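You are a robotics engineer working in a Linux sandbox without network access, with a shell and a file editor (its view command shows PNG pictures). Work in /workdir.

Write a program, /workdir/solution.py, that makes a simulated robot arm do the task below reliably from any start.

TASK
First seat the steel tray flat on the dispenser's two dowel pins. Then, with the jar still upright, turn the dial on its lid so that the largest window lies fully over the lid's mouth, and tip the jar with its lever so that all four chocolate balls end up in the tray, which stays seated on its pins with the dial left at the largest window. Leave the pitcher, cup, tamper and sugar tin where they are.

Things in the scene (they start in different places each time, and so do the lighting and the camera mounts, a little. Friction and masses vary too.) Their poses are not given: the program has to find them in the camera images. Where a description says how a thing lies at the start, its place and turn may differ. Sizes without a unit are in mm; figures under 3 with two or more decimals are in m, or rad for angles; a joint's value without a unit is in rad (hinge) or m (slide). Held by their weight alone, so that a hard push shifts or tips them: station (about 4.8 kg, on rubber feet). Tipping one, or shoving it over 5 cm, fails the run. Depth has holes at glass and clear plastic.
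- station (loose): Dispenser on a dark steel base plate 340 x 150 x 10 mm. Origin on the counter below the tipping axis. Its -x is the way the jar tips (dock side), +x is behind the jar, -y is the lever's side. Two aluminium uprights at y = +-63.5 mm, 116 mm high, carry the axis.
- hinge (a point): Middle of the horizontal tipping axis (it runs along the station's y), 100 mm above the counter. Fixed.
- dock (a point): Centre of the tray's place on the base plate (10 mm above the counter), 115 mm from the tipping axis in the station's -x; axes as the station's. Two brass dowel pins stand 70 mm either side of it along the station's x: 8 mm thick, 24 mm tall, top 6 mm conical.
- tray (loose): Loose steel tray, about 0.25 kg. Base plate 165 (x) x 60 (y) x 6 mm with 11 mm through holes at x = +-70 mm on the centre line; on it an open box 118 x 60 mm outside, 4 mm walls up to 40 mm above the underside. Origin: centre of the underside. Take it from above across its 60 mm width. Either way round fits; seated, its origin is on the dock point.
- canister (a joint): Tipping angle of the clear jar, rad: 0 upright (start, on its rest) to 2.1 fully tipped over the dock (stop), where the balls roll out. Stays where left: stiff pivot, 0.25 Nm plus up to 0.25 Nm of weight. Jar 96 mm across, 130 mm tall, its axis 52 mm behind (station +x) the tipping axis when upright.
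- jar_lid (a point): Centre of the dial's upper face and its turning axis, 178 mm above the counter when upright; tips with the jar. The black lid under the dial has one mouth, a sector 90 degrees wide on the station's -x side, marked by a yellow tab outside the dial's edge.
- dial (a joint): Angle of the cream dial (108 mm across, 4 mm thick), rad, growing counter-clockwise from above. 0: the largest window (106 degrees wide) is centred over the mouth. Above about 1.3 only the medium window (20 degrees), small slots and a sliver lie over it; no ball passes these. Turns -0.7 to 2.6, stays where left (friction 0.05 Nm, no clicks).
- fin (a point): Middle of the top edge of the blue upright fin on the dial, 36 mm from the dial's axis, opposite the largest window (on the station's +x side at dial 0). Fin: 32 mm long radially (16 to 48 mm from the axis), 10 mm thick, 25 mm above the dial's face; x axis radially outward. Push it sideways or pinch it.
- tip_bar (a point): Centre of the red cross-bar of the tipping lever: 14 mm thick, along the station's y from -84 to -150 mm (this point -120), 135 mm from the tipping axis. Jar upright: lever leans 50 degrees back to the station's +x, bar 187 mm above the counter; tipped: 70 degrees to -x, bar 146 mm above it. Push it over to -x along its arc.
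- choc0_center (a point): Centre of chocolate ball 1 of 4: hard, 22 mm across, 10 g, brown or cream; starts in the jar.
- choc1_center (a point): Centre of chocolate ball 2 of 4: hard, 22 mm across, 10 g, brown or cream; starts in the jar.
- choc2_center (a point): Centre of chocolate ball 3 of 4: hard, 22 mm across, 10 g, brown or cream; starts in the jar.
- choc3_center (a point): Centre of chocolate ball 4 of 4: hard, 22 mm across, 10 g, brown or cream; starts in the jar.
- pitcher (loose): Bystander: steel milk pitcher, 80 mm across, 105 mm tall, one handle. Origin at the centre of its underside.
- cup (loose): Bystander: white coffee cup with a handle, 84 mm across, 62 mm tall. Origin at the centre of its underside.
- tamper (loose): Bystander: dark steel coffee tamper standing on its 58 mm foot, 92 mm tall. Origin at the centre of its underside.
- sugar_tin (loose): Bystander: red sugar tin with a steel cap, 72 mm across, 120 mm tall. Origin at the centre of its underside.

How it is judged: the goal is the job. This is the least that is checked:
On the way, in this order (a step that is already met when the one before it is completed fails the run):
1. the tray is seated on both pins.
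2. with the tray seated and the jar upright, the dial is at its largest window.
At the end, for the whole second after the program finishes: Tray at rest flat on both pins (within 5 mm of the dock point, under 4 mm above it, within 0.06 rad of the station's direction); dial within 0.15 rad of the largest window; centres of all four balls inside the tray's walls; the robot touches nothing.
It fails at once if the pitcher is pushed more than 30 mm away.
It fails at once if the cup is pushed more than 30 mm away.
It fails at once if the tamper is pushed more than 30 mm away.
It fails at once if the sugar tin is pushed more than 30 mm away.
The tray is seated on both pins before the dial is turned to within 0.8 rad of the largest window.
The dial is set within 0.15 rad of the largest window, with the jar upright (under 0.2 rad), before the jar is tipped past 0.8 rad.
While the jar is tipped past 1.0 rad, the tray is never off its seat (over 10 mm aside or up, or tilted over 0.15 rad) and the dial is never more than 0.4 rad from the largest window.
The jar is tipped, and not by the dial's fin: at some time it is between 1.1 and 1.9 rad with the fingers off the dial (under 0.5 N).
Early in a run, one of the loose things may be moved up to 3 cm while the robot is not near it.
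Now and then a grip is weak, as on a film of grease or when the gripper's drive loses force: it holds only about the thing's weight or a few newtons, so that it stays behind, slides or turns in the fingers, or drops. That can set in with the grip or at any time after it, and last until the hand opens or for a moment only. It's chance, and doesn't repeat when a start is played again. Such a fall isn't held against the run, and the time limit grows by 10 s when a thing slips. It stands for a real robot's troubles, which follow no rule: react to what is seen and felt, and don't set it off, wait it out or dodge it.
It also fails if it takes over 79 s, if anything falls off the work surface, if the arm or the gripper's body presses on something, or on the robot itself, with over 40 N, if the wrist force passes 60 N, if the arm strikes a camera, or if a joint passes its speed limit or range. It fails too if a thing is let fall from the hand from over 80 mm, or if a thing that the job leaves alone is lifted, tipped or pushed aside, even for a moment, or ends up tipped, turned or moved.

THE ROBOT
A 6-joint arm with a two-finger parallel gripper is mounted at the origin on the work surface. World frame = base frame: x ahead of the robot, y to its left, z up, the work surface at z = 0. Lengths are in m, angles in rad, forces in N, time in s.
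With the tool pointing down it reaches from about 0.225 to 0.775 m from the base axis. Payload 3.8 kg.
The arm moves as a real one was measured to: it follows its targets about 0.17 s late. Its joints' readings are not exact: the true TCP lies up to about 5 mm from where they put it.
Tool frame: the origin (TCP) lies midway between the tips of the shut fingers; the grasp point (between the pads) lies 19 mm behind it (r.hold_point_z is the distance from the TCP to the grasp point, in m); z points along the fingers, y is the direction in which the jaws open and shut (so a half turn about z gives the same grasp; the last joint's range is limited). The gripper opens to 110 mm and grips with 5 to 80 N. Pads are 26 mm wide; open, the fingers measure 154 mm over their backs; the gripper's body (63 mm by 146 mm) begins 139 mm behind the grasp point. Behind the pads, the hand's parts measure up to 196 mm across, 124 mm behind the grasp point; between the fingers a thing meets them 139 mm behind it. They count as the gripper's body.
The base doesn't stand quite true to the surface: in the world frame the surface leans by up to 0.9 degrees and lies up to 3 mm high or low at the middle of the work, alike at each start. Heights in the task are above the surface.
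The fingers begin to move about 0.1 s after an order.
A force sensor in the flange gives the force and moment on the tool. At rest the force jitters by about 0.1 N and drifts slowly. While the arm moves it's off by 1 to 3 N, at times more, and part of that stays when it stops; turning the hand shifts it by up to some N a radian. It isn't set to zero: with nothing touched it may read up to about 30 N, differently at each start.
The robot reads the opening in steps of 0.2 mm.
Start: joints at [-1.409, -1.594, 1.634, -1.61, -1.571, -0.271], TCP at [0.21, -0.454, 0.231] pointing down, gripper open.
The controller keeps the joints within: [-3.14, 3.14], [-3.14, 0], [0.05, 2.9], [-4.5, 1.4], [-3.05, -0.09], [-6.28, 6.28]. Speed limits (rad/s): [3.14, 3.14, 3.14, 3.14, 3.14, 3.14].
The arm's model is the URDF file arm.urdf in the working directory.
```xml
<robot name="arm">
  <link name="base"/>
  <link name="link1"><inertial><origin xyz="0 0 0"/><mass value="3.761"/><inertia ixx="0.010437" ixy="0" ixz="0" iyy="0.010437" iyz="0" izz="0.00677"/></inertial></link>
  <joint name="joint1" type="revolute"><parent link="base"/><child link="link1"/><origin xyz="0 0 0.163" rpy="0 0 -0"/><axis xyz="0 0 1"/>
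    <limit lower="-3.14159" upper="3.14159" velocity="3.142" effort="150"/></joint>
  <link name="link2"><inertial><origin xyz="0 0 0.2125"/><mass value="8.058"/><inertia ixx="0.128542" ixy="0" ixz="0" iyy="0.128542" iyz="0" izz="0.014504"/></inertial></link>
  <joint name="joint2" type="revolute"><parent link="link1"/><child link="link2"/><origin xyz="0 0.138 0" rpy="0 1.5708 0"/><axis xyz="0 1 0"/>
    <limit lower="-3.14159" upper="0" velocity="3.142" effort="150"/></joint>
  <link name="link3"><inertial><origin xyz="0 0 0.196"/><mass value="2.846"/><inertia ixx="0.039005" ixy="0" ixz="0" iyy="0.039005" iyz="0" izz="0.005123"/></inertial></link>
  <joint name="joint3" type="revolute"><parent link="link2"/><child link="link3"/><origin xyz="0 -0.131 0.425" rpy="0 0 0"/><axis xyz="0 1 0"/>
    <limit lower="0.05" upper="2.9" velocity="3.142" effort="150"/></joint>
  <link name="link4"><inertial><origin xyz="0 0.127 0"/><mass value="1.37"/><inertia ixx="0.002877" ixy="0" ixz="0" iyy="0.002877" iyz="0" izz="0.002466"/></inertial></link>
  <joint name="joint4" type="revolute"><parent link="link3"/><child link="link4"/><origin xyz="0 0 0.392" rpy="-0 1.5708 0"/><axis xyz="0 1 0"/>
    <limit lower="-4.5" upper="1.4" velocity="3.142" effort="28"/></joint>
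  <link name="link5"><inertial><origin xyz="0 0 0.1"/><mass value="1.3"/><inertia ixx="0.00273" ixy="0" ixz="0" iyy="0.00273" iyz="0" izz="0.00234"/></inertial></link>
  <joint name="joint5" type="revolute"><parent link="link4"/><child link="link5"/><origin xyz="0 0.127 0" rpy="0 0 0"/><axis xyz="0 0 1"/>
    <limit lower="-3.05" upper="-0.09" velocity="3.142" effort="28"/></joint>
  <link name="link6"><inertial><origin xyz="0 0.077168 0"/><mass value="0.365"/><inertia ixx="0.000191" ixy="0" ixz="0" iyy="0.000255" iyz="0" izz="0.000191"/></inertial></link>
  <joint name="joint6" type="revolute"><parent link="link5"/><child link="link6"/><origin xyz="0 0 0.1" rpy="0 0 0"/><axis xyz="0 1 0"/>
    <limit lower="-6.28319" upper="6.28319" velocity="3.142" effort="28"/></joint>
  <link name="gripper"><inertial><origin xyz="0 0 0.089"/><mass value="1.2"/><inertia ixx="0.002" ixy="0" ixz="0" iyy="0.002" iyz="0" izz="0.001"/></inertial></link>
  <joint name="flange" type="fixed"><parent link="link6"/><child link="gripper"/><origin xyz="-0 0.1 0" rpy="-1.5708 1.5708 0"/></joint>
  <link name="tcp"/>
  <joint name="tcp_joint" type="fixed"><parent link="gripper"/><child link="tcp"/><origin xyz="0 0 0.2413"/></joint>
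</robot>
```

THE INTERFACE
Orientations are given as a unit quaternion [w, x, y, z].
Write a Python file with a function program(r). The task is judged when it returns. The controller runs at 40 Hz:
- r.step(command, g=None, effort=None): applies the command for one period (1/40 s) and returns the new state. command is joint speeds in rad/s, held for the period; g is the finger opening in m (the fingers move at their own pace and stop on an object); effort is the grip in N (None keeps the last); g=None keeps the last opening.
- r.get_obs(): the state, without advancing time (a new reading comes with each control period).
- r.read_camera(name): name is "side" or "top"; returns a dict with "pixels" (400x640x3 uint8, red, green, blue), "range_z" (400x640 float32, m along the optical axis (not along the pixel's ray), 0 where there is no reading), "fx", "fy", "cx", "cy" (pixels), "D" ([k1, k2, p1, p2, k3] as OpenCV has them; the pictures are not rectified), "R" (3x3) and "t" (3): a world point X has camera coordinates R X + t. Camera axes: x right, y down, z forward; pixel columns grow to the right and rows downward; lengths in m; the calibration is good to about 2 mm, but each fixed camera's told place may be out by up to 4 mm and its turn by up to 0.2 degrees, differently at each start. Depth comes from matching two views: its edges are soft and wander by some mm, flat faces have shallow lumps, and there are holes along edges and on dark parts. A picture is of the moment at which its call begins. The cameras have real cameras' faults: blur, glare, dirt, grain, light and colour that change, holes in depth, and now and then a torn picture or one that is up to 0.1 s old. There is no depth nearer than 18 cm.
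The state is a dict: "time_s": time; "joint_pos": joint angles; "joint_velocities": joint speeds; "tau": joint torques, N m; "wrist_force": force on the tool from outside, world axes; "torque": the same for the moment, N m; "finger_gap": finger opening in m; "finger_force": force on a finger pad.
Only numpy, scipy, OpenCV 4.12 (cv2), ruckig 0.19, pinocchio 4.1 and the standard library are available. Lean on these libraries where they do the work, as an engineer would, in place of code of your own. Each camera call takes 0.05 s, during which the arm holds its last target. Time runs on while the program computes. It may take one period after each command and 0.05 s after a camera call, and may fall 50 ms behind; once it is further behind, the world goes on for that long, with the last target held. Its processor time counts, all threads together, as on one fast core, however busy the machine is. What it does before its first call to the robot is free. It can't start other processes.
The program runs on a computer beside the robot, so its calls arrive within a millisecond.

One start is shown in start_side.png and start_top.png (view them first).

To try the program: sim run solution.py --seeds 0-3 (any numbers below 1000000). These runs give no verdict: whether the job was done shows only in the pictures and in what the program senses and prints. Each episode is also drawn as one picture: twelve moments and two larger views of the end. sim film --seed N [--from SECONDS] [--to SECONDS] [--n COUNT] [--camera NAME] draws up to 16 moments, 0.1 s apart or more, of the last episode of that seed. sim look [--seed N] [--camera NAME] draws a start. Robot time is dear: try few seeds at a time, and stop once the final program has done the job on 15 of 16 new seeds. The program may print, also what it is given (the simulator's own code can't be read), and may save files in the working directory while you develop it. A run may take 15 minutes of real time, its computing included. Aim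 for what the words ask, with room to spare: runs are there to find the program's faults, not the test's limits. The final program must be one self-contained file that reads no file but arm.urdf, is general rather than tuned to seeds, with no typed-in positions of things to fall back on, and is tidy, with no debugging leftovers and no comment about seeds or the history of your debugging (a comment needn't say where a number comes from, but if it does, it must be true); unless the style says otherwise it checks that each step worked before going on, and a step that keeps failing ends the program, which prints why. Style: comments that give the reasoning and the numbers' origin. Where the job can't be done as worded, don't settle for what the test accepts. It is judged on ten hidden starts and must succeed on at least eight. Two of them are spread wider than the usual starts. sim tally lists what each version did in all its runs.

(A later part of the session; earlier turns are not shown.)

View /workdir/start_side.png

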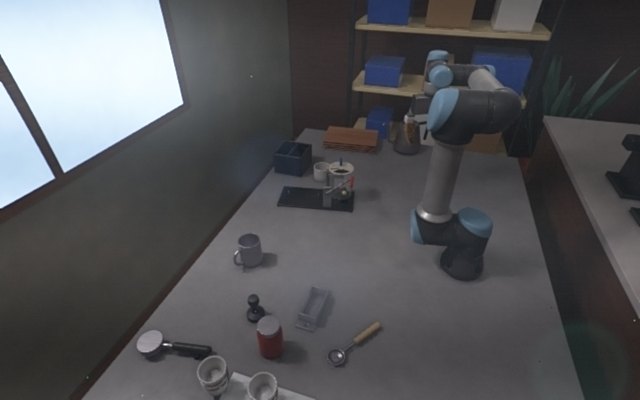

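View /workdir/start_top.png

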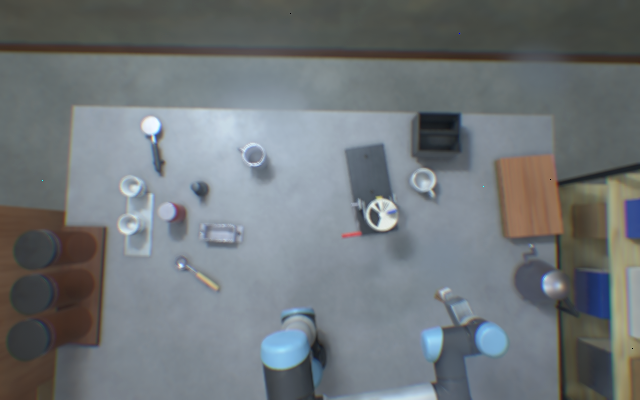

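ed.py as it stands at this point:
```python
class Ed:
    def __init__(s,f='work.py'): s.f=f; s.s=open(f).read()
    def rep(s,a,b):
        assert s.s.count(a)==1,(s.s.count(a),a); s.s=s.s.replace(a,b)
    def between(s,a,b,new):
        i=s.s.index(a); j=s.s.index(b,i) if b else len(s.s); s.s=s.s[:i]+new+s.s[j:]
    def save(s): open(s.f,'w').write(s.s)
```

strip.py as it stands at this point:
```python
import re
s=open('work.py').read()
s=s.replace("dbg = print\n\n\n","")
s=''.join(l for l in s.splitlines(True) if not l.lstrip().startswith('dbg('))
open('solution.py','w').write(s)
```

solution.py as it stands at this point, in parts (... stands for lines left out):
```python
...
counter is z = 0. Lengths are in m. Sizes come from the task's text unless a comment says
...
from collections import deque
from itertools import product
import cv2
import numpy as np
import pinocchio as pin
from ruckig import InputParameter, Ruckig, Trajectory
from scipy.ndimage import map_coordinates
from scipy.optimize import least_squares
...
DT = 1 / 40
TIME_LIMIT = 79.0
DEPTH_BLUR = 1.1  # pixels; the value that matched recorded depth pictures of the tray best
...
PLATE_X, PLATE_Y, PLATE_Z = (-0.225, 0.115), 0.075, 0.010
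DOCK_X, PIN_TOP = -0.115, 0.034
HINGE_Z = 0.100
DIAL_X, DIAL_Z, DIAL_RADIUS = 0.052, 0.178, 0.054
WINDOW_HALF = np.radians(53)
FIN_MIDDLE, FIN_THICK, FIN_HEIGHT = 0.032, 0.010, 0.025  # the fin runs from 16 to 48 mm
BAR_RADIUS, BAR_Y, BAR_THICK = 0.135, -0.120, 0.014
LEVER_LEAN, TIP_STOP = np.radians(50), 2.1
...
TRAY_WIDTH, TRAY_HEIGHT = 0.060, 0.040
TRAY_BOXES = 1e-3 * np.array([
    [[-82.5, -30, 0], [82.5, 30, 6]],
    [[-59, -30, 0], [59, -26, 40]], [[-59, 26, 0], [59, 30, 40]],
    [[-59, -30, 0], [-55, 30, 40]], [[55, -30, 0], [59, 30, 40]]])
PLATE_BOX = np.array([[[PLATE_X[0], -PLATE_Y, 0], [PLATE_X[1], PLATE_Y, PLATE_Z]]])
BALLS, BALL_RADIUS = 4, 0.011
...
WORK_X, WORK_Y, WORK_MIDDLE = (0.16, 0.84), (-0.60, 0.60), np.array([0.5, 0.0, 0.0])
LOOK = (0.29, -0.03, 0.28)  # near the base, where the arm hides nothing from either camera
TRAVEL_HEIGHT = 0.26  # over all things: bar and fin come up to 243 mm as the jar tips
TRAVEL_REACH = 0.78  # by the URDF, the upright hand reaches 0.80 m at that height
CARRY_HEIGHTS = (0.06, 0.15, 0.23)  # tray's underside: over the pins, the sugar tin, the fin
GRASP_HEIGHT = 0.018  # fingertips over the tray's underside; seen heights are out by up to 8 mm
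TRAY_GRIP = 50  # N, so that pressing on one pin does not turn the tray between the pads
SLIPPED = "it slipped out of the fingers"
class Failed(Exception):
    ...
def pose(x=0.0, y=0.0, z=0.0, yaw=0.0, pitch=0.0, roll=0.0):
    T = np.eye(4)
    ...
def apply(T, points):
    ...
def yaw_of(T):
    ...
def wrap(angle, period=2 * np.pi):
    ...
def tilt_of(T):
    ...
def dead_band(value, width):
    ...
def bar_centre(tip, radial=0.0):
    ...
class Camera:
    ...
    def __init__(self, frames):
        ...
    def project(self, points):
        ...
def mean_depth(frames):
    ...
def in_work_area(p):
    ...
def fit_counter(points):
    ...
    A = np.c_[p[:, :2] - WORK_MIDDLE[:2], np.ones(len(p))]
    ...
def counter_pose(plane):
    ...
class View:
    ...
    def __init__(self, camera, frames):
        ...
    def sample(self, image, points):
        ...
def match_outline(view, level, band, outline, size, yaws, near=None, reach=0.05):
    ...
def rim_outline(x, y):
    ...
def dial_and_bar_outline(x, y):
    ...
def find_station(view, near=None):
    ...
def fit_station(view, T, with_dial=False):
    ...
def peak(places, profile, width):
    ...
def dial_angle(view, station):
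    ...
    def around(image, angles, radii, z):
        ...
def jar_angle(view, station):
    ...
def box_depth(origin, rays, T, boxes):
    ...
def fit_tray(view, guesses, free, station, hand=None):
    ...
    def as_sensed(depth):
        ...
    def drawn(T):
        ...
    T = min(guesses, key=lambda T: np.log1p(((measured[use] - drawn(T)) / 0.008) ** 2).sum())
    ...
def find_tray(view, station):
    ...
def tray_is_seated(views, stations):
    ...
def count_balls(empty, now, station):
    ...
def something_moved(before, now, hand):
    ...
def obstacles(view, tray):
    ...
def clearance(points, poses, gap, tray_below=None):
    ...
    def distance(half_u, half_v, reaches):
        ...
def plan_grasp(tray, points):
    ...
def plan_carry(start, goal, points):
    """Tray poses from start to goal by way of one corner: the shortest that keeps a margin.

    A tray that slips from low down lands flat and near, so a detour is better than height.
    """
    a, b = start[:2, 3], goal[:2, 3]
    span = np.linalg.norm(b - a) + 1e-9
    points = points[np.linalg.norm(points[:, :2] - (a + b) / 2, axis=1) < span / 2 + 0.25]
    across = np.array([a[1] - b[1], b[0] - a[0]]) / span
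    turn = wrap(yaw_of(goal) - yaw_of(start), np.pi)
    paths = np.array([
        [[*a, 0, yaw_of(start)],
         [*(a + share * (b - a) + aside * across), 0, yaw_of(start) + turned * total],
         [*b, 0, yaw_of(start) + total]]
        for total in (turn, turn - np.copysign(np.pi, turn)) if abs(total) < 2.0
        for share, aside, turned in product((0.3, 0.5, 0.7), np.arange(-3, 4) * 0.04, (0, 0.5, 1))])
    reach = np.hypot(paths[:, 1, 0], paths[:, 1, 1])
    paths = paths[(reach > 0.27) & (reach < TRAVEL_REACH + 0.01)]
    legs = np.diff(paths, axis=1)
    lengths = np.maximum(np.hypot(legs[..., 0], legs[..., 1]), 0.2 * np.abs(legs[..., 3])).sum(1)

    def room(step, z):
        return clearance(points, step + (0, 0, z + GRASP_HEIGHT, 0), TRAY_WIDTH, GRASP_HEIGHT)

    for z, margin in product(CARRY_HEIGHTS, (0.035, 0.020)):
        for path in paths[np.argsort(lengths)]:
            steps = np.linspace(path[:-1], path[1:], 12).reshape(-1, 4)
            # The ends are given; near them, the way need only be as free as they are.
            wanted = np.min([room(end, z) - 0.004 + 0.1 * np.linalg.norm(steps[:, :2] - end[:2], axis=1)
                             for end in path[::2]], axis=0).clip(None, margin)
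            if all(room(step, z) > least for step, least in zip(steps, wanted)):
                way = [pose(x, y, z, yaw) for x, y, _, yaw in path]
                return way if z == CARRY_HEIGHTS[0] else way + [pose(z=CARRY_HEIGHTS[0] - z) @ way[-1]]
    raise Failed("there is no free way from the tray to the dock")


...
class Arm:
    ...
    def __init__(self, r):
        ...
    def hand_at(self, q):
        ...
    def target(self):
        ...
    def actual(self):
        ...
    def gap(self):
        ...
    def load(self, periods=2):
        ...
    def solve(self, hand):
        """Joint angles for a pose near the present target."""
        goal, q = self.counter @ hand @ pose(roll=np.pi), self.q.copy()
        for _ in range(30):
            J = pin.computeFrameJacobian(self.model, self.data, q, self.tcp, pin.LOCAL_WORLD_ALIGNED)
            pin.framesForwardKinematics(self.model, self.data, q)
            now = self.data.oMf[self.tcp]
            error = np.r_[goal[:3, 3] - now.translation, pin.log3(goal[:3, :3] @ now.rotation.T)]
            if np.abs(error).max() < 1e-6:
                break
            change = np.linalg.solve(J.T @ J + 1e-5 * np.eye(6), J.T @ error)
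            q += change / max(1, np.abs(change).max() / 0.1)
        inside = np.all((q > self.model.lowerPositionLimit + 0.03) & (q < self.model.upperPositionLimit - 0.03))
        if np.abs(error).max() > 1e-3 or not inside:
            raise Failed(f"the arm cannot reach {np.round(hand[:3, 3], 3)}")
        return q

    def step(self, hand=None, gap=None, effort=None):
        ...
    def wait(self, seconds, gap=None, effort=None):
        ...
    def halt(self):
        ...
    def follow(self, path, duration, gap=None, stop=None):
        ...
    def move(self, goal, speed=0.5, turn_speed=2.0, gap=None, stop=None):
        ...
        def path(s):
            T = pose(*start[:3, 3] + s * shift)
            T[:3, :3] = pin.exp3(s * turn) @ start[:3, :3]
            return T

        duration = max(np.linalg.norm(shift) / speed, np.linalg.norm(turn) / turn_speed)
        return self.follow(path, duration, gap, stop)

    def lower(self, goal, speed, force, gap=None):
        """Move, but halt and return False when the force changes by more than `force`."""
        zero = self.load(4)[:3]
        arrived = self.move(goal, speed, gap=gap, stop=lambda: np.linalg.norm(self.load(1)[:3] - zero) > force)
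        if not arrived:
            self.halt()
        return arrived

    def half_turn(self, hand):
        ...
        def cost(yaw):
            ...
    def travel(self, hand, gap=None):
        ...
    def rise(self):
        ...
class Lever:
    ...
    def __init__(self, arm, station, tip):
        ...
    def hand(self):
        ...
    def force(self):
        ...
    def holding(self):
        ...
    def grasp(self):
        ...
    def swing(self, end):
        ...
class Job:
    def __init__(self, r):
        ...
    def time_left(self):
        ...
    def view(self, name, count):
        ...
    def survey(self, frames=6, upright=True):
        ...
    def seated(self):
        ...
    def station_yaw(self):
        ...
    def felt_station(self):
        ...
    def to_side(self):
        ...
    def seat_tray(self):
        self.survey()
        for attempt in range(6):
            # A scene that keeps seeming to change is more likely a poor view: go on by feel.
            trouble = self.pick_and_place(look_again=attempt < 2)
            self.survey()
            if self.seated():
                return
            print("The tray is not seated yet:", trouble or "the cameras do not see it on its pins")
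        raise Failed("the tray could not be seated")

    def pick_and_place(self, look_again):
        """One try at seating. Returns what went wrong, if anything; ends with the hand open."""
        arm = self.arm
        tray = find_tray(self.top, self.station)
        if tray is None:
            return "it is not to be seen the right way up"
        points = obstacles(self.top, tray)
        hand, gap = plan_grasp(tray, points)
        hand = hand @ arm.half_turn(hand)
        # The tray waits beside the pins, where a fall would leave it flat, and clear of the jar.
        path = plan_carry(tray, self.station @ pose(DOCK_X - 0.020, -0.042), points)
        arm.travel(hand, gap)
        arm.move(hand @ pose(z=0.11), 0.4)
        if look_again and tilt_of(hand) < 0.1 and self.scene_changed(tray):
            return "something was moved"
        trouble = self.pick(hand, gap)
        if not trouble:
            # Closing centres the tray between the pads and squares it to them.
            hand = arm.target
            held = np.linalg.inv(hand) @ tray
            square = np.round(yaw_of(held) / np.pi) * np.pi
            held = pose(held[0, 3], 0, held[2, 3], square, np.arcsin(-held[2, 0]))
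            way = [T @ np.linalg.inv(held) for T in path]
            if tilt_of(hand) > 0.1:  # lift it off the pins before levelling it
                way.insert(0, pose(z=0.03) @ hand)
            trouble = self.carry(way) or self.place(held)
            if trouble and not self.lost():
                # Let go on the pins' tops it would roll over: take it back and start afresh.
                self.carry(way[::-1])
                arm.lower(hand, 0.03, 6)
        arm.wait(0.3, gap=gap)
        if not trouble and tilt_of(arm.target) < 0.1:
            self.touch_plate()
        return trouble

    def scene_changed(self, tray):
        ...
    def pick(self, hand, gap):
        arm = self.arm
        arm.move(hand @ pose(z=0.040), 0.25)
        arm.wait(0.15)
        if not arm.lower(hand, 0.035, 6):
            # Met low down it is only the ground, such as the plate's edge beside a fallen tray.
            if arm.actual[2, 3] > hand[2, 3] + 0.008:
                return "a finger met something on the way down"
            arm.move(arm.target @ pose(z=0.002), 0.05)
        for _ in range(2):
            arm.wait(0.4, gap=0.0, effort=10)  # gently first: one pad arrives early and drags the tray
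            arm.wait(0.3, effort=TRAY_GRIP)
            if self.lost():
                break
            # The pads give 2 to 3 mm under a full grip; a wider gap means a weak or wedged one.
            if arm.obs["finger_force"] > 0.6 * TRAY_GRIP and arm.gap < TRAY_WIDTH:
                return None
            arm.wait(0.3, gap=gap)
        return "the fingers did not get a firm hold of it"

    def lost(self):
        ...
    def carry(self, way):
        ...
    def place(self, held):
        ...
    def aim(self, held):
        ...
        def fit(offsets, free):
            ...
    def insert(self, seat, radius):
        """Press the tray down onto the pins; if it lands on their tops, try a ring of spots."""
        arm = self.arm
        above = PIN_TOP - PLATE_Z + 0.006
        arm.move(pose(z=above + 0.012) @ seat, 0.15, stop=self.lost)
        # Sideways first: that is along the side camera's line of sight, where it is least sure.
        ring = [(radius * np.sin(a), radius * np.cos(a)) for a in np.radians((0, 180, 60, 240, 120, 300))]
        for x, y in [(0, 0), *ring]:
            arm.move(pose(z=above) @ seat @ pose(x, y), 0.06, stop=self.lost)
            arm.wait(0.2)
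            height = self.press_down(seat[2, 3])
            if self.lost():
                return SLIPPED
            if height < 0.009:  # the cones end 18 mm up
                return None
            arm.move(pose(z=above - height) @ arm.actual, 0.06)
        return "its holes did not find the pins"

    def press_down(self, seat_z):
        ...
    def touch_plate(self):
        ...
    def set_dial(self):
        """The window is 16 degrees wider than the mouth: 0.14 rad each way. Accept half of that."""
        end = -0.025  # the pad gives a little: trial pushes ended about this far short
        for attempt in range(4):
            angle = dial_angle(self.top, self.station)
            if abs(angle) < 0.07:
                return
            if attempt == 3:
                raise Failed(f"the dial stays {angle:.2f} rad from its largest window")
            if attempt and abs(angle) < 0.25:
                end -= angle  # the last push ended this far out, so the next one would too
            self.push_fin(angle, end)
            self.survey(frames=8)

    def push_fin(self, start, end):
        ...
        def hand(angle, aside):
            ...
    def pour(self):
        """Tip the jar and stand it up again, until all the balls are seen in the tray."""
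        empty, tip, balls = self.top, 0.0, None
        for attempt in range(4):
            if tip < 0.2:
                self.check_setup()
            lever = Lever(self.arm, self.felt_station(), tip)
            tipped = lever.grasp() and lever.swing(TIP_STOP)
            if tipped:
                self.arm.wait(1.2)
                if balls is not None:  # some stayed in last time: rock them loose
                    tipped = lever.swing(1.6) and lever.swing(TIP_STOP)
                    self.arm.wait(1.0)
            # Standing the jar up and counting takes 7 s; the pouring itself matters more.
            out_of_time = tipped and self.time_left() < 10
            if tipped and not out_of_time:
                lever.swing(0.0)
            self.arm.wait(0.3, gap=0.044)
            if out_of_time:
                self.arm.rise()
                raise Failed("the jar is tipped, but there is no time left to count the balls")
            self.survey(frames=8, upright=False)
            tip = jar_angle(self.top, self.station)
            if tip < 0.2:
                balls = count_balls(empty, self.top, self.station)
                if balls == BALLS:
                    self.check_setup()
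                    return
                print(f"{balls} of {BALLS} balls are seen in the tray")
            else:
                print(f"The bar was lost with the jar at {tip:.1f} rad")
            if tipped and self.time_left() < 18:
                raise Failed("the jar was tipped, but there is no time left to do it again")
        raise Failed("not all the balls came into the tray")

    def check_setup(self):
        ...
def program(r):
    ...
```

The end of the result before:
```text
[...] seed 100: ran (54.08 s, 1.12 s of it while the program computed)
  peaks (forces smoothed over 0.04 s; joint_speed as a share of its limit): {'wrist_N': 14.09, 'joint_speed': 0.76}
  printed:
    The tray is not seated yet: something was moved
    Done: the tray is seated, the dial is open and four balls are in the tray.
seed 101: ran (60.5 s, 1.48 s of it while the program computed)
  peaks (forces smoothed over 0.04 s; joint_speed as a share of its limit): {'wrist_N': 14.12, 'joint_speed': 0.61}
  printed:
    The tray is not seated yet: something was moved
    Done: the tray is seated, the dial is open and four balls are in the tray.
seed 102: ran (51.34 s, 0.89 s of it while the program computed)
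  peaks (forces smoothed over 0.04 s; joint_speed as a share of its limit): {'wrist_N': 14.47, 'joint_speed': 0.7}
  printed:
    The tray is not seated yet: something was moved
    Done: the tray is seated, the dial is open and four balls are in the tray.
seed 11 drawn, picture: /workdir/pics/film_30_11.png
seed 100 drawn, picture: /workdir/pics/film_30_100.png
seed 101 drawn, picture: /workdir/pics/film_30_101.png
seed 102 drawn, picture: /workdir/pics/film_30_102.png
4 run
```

```bash
cd /workdir; python3 - <<'E'
from ed import Ed
e=Ed()
e.rep("(reach < TRAVEL_REACH + 0.01)]","(reach < max(TRAVEL_REACH, np.hypot(*b)) + 0.01)]")
e.rep("""            if self.seated():
                return
""","""            if self.seated():
                print("The tray is seated")
                return
""")
e.rep("""            if abs(angle) < 0.07:
                return
""","""            print(f"The dial is at {angle:.2f} rad")
            if abs(angle) < 0.07:
                return
""")
e.rep("""            arm.move(pose(z=above - height) @ arm.actual, 0.06)
""","""            print(f"The tray stopped {1000 * height:.0f} mm above its seat")
            arm.move(pose(z=above - height) @ arm.actual, 0.06)
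""")
e.rep("""            arm.wait(0.3, gap=gap)
        return "the fingers""","""            print("The grip is not firm: opening again")
            arm.wait(0.3, gap=gap)
        return "the fingers""")
e.rep("""    def lower(self, goal, speed, force, gap=None):""","    def lower(self, goal, speed, force):")
e.rep("self.move(goal, speed, gap=gap, stop=","self.move(goal, speed, stop=")
e.rep("""        inside = np.all((q > self.model.lowerPositionLimit + 0.03) & (q < self.model.upperPositionLimit - 0.03))
        if np.abs(error).max() > 1e-3 or not inside:""","""        to_limit = np.minimum(q - self.model.lowerPositionLimit, self.model.upperPositionLimit - q)
        if np.abs(error).max() > 1e-3 or to_limit.min() < 0.03:""")
e.rep("""        for attempt in range(4):
            if tip < 0.2:""","""        for _ in range(4):
            if tip < 0.2:""")
e.rep('''        """The window is 16 degrees wider''','''        """Open the dial. The window is 16 degrees wider''')
e.rep("0.14 rad each way. Accept half of that.","0.14 rad each way; accept half.")
e.save()
E
python3 strip.py; awk 'length>112{print FNR": "length}' solution.py
cat >> inj.py <<'E'
if 'station' in MODE:
    sv=J.survey
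    def v(s,*a,**k):
        sv(s,*a,**k)
        if s.r.t<8:
            print('INJ stale station'); s.station=pose(.012,.024)@s.station; s.station_side=pose(.012,.024)@s.station_side
    J.survey=v
E
mk(){ (cat dev.py; echo "MODE='$2'"; cat inj.py) > $1; }; mk i4.py "station count"; sim run i4.py --seeds 5 | grep -v '^    seat '
```

View /workdir/pics/film_30_101.png

```text
seed 5: ran (66.14 s, 0.99 s of it while the program computed)
  peaks (forces smoothed over 0.04 s; joint_speed as a share of its limit): {'wrist_N': 17.61, 'joint_speed': 0.66}
  printed:
    t 1.7 station [ 0.5539 -0.2421] 3.0099 side-top [ 0.0023 -0.0017] dial 1.95 jar 0.00
    INJ stale station
    tray fits [0.79, 0.22, 0.37, 0.42] [ 0.5538  0.2042 -0.0019] [-0.054 -0.008  1.387]
    grasp room 0.015 0.09 [0.    0.    0.018]
    t 4.7 hover 0.89 0.91 [-0.0009  0.0001] 0.005
    new pixels 0
    t 7.9 grip 0.0582 49.7
    t 11.5 in hand 0.93 [-0.0038 -0.0021 -0.002 ] 0.027 station moved [-0.0116 -0.0244] -0.0008
    t 16.5 press 0.0000 0.0000 -0.0004
    t 16.5 seated [ 0.0001  0.0004 -0.0004] felt_y -0.0016
    t 18.3 plate 0.0058
    t 20.5 station [ 0.5539 -0.242 ] 3.0104 side-top [ 0.0022 -0.0019] dial 1.94 jar 0.00
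    The tray is seated
    The dial is at 1.94 rad
    t 28.3 station [ 0.5539 -0.2423] 3.0125 side-top [ 0.0022 -0.0017] dial -0.04 jar 0.00
    The dial is at -0.04 rad
    t 37.5 tip 2.052 radial 0.0030 0.0118
    t 42.3 tip 0.044 radial 0.0069 0.0118
    t 44.4 station [ 0.554  -0.2423] 3.0124 side-top [ 0.0022 -0.0018] dial -0.04 jar 0.00
    3 of 4 balls are seen in the tray
    t 53.6 tip 2.043 radial 0.0035 0.0118
    t 55.8 tip 1.597 radial 0.0053 0.0118
    t 57.7 tip 2.024 radial 0.0047 0.0118
    t 62.1 tip 0.059 radial 0.0095 0.0118
    t 64.1 station [ 0.554  -0.2423] 3.0124 side-top [ 0.0022 -0.0018] dial -0.04 jar 0.00
    balls [1.4  1.28 0.76 0.69]
    Done: the tray is seated, the dial is open and four balls are in the tray.
    rec 18675 end 64.1
seed 5 drawn, picture: /workdir/pics/film_31_5.png
1 run
```

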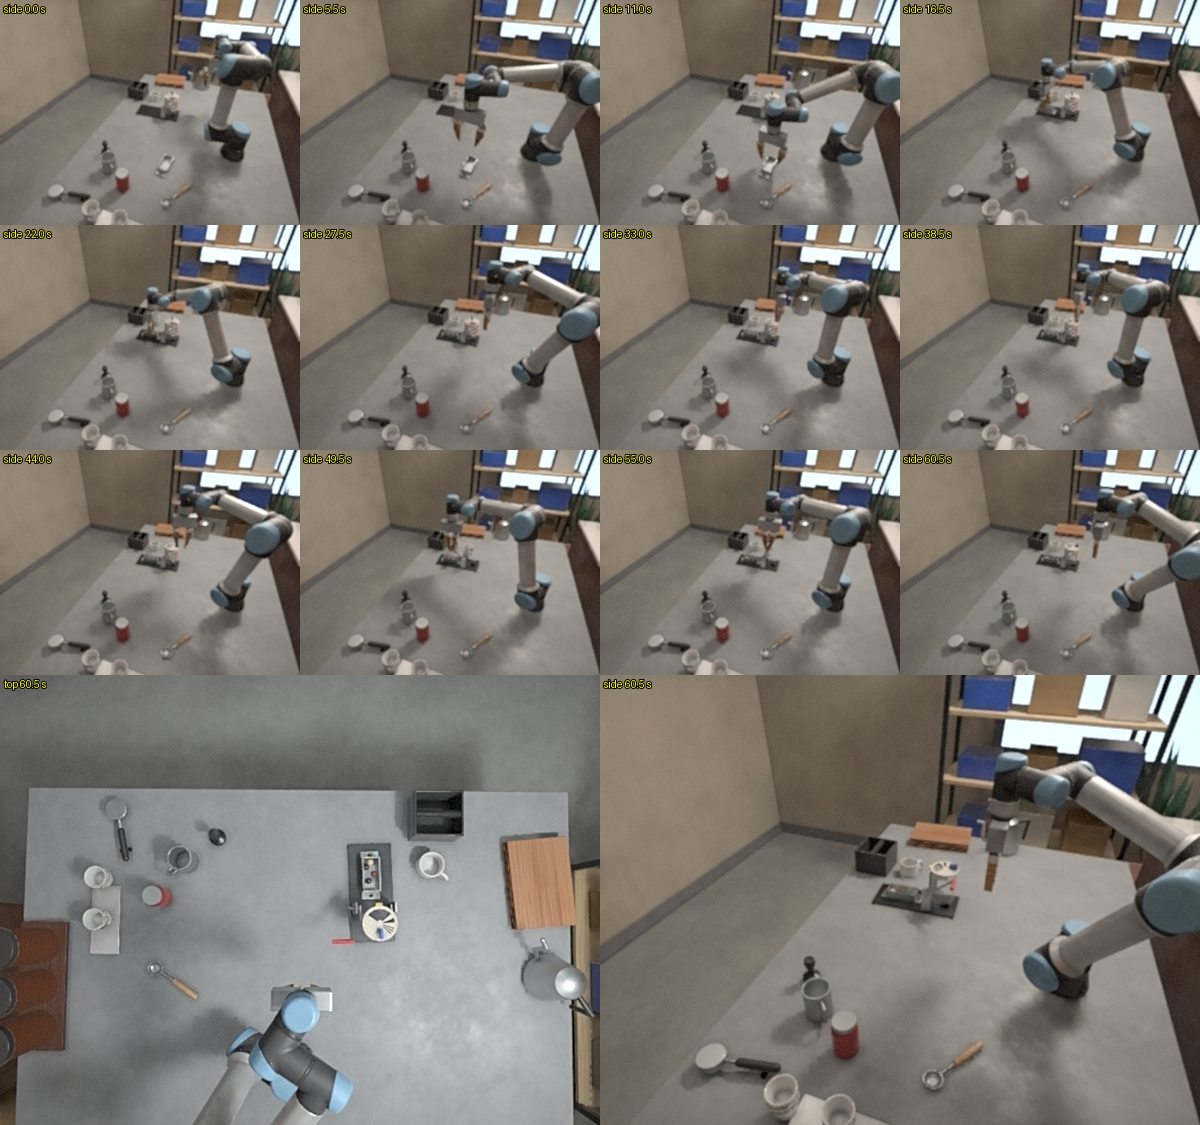

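```bash
cd /workdir; sim run solution.py --seeds 200-207
```

```text
seed 200: ran (50.9 s, 1.12 s of it while the program computed)
  peaks (forces smoothed over 0.04 s; joint_speed as a share of its limit): {'wrist_N': 14.92, 'joint_speed': 0.7}
  printed:
    The tray is not seated yet: something was moved
    The tray is seated
    The dial is at 1.42 rad
    The dial is at -0.07 rad
    Done: the tray is seated, the dial is open and four balls are in the tray.
seed 201: ran (46.02 s, 0.67 s of it while the program computed)
  peaks (forces smoothed over 0.04 s; joint_speed as a share of its limit): {'wrist_N': 14.28, 'joint_speed': 0.76}
  printed:
    The tray is seated
    The dial is at 2.21 rad
    The dial is at -0.06 rad
    Done: the tray is seated, the dial is open and four balls are in the tray.
seed 202: ran (50.88 s, 1.43 s of it while the program computed)
  peaks (forces smoothed over 0.04 s; joint_speed as a share of its limit): {'wrist_N': 15.3, 'joint_speed': 0.63}
  printed:
    The tray is not seated yet: something was moved
    The tray is seated
    The dial is at 1.54 rad
    The dial is at -0.04 rad
    Done: the tray is seated, the dial is open and four balls are in the tray.
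seed 203: ran (51.68 s, 1.1 s of it while the program computed)
  peaks (forces smoothed over 0.04 s; joint_speed as a share of its limit): {'wrist_N': 15.22, 'joint_speed': 0.81}
  printed:
    The tray is not seated yet: something was moved
    The tray is seated
    The dial is at 2.13 rad
    The dial is at -0.02 rad
    Done: the tray is seated, the dial is open and four balls are in the tray.
seed 204: ran (50.28 s, 0.97 s of it while the program computed)
  peaks (forces smoothed over 0.04 s; joint_speed as a share of its limit): {'wrist_N': 14.64, 'joint_speed': 0.82}
  printed:
    The tray is not seated yet: something was moved
    The tray is seated
    The dial is at 1.88 rad
    The dial is at 0.02 rad
    Done: the tray is seated, the dial is open and four balls are in the tray.
seed 205: ran (50.91 s, 1.18 s of it while the program computed)
  peaks (forces smoothed over 0.04 s; joint_speed as a share of its limit): {'wrist_N': 14.43, 'joint_speed': 0.65}
  printed:
    The tray is not seated yet: something was moved
    The tray is seated
    The dial is at 1.59 rad
    The dial is at -0.00 rad
    Done: the tray is seated, the dial is open and four balls are in the tray.
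seed 206: ran (50.83 s, 1.3 s of it while the program computed)
  peaks (forces smoothed over 0.04 s; joint_speed as a share of its limit): {'wrist_N': 13.97, 'joint_speed': 0.81}
  printed:
    The tray is not seated yet: something was moved
    The tray is seated
    The dial is at 1.99 rad
    The dial is at -0.03 rad
    Done: the tray is seated, the dial is open and four balls are in the tray.
seed 207: ran (51.21 s, 1.16 s of it while the program computed)
  peaks (forces smoothed over 0.04 s; joint_speed as a share of its limit): {'wrist_N': 14.31, 'joint_speed': 0.73}
  printed:
    The tray is not seated yet: something was moved
    The tray is seated
    The dial is at 1.72 rad
    The dial is at -0.03 rad
    Done: the tray is seated, the dial is open and four balls are in the tray.
seed 200 drawn, picture: /workdir/pics/film_39_200.png
seed 201 drawn, picture: /workdir/pics/film_39_201.png
seed 202 drawn, picture: /workdir/pics/film_39_202.png
seed 203 drawn, picture: /workdir/pics/film_39_203.png
seed 204 drawn, picture: /workdir/pics/film_39_204.png
seed 205 drawn, picture: /workdir/pics/film_39_205.png
seed 206 drawn, picture: /workdir/pics/film_39_206.png
seed 207 drawn, picture: /workdir/pics/film_39_207.png
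8 run
```

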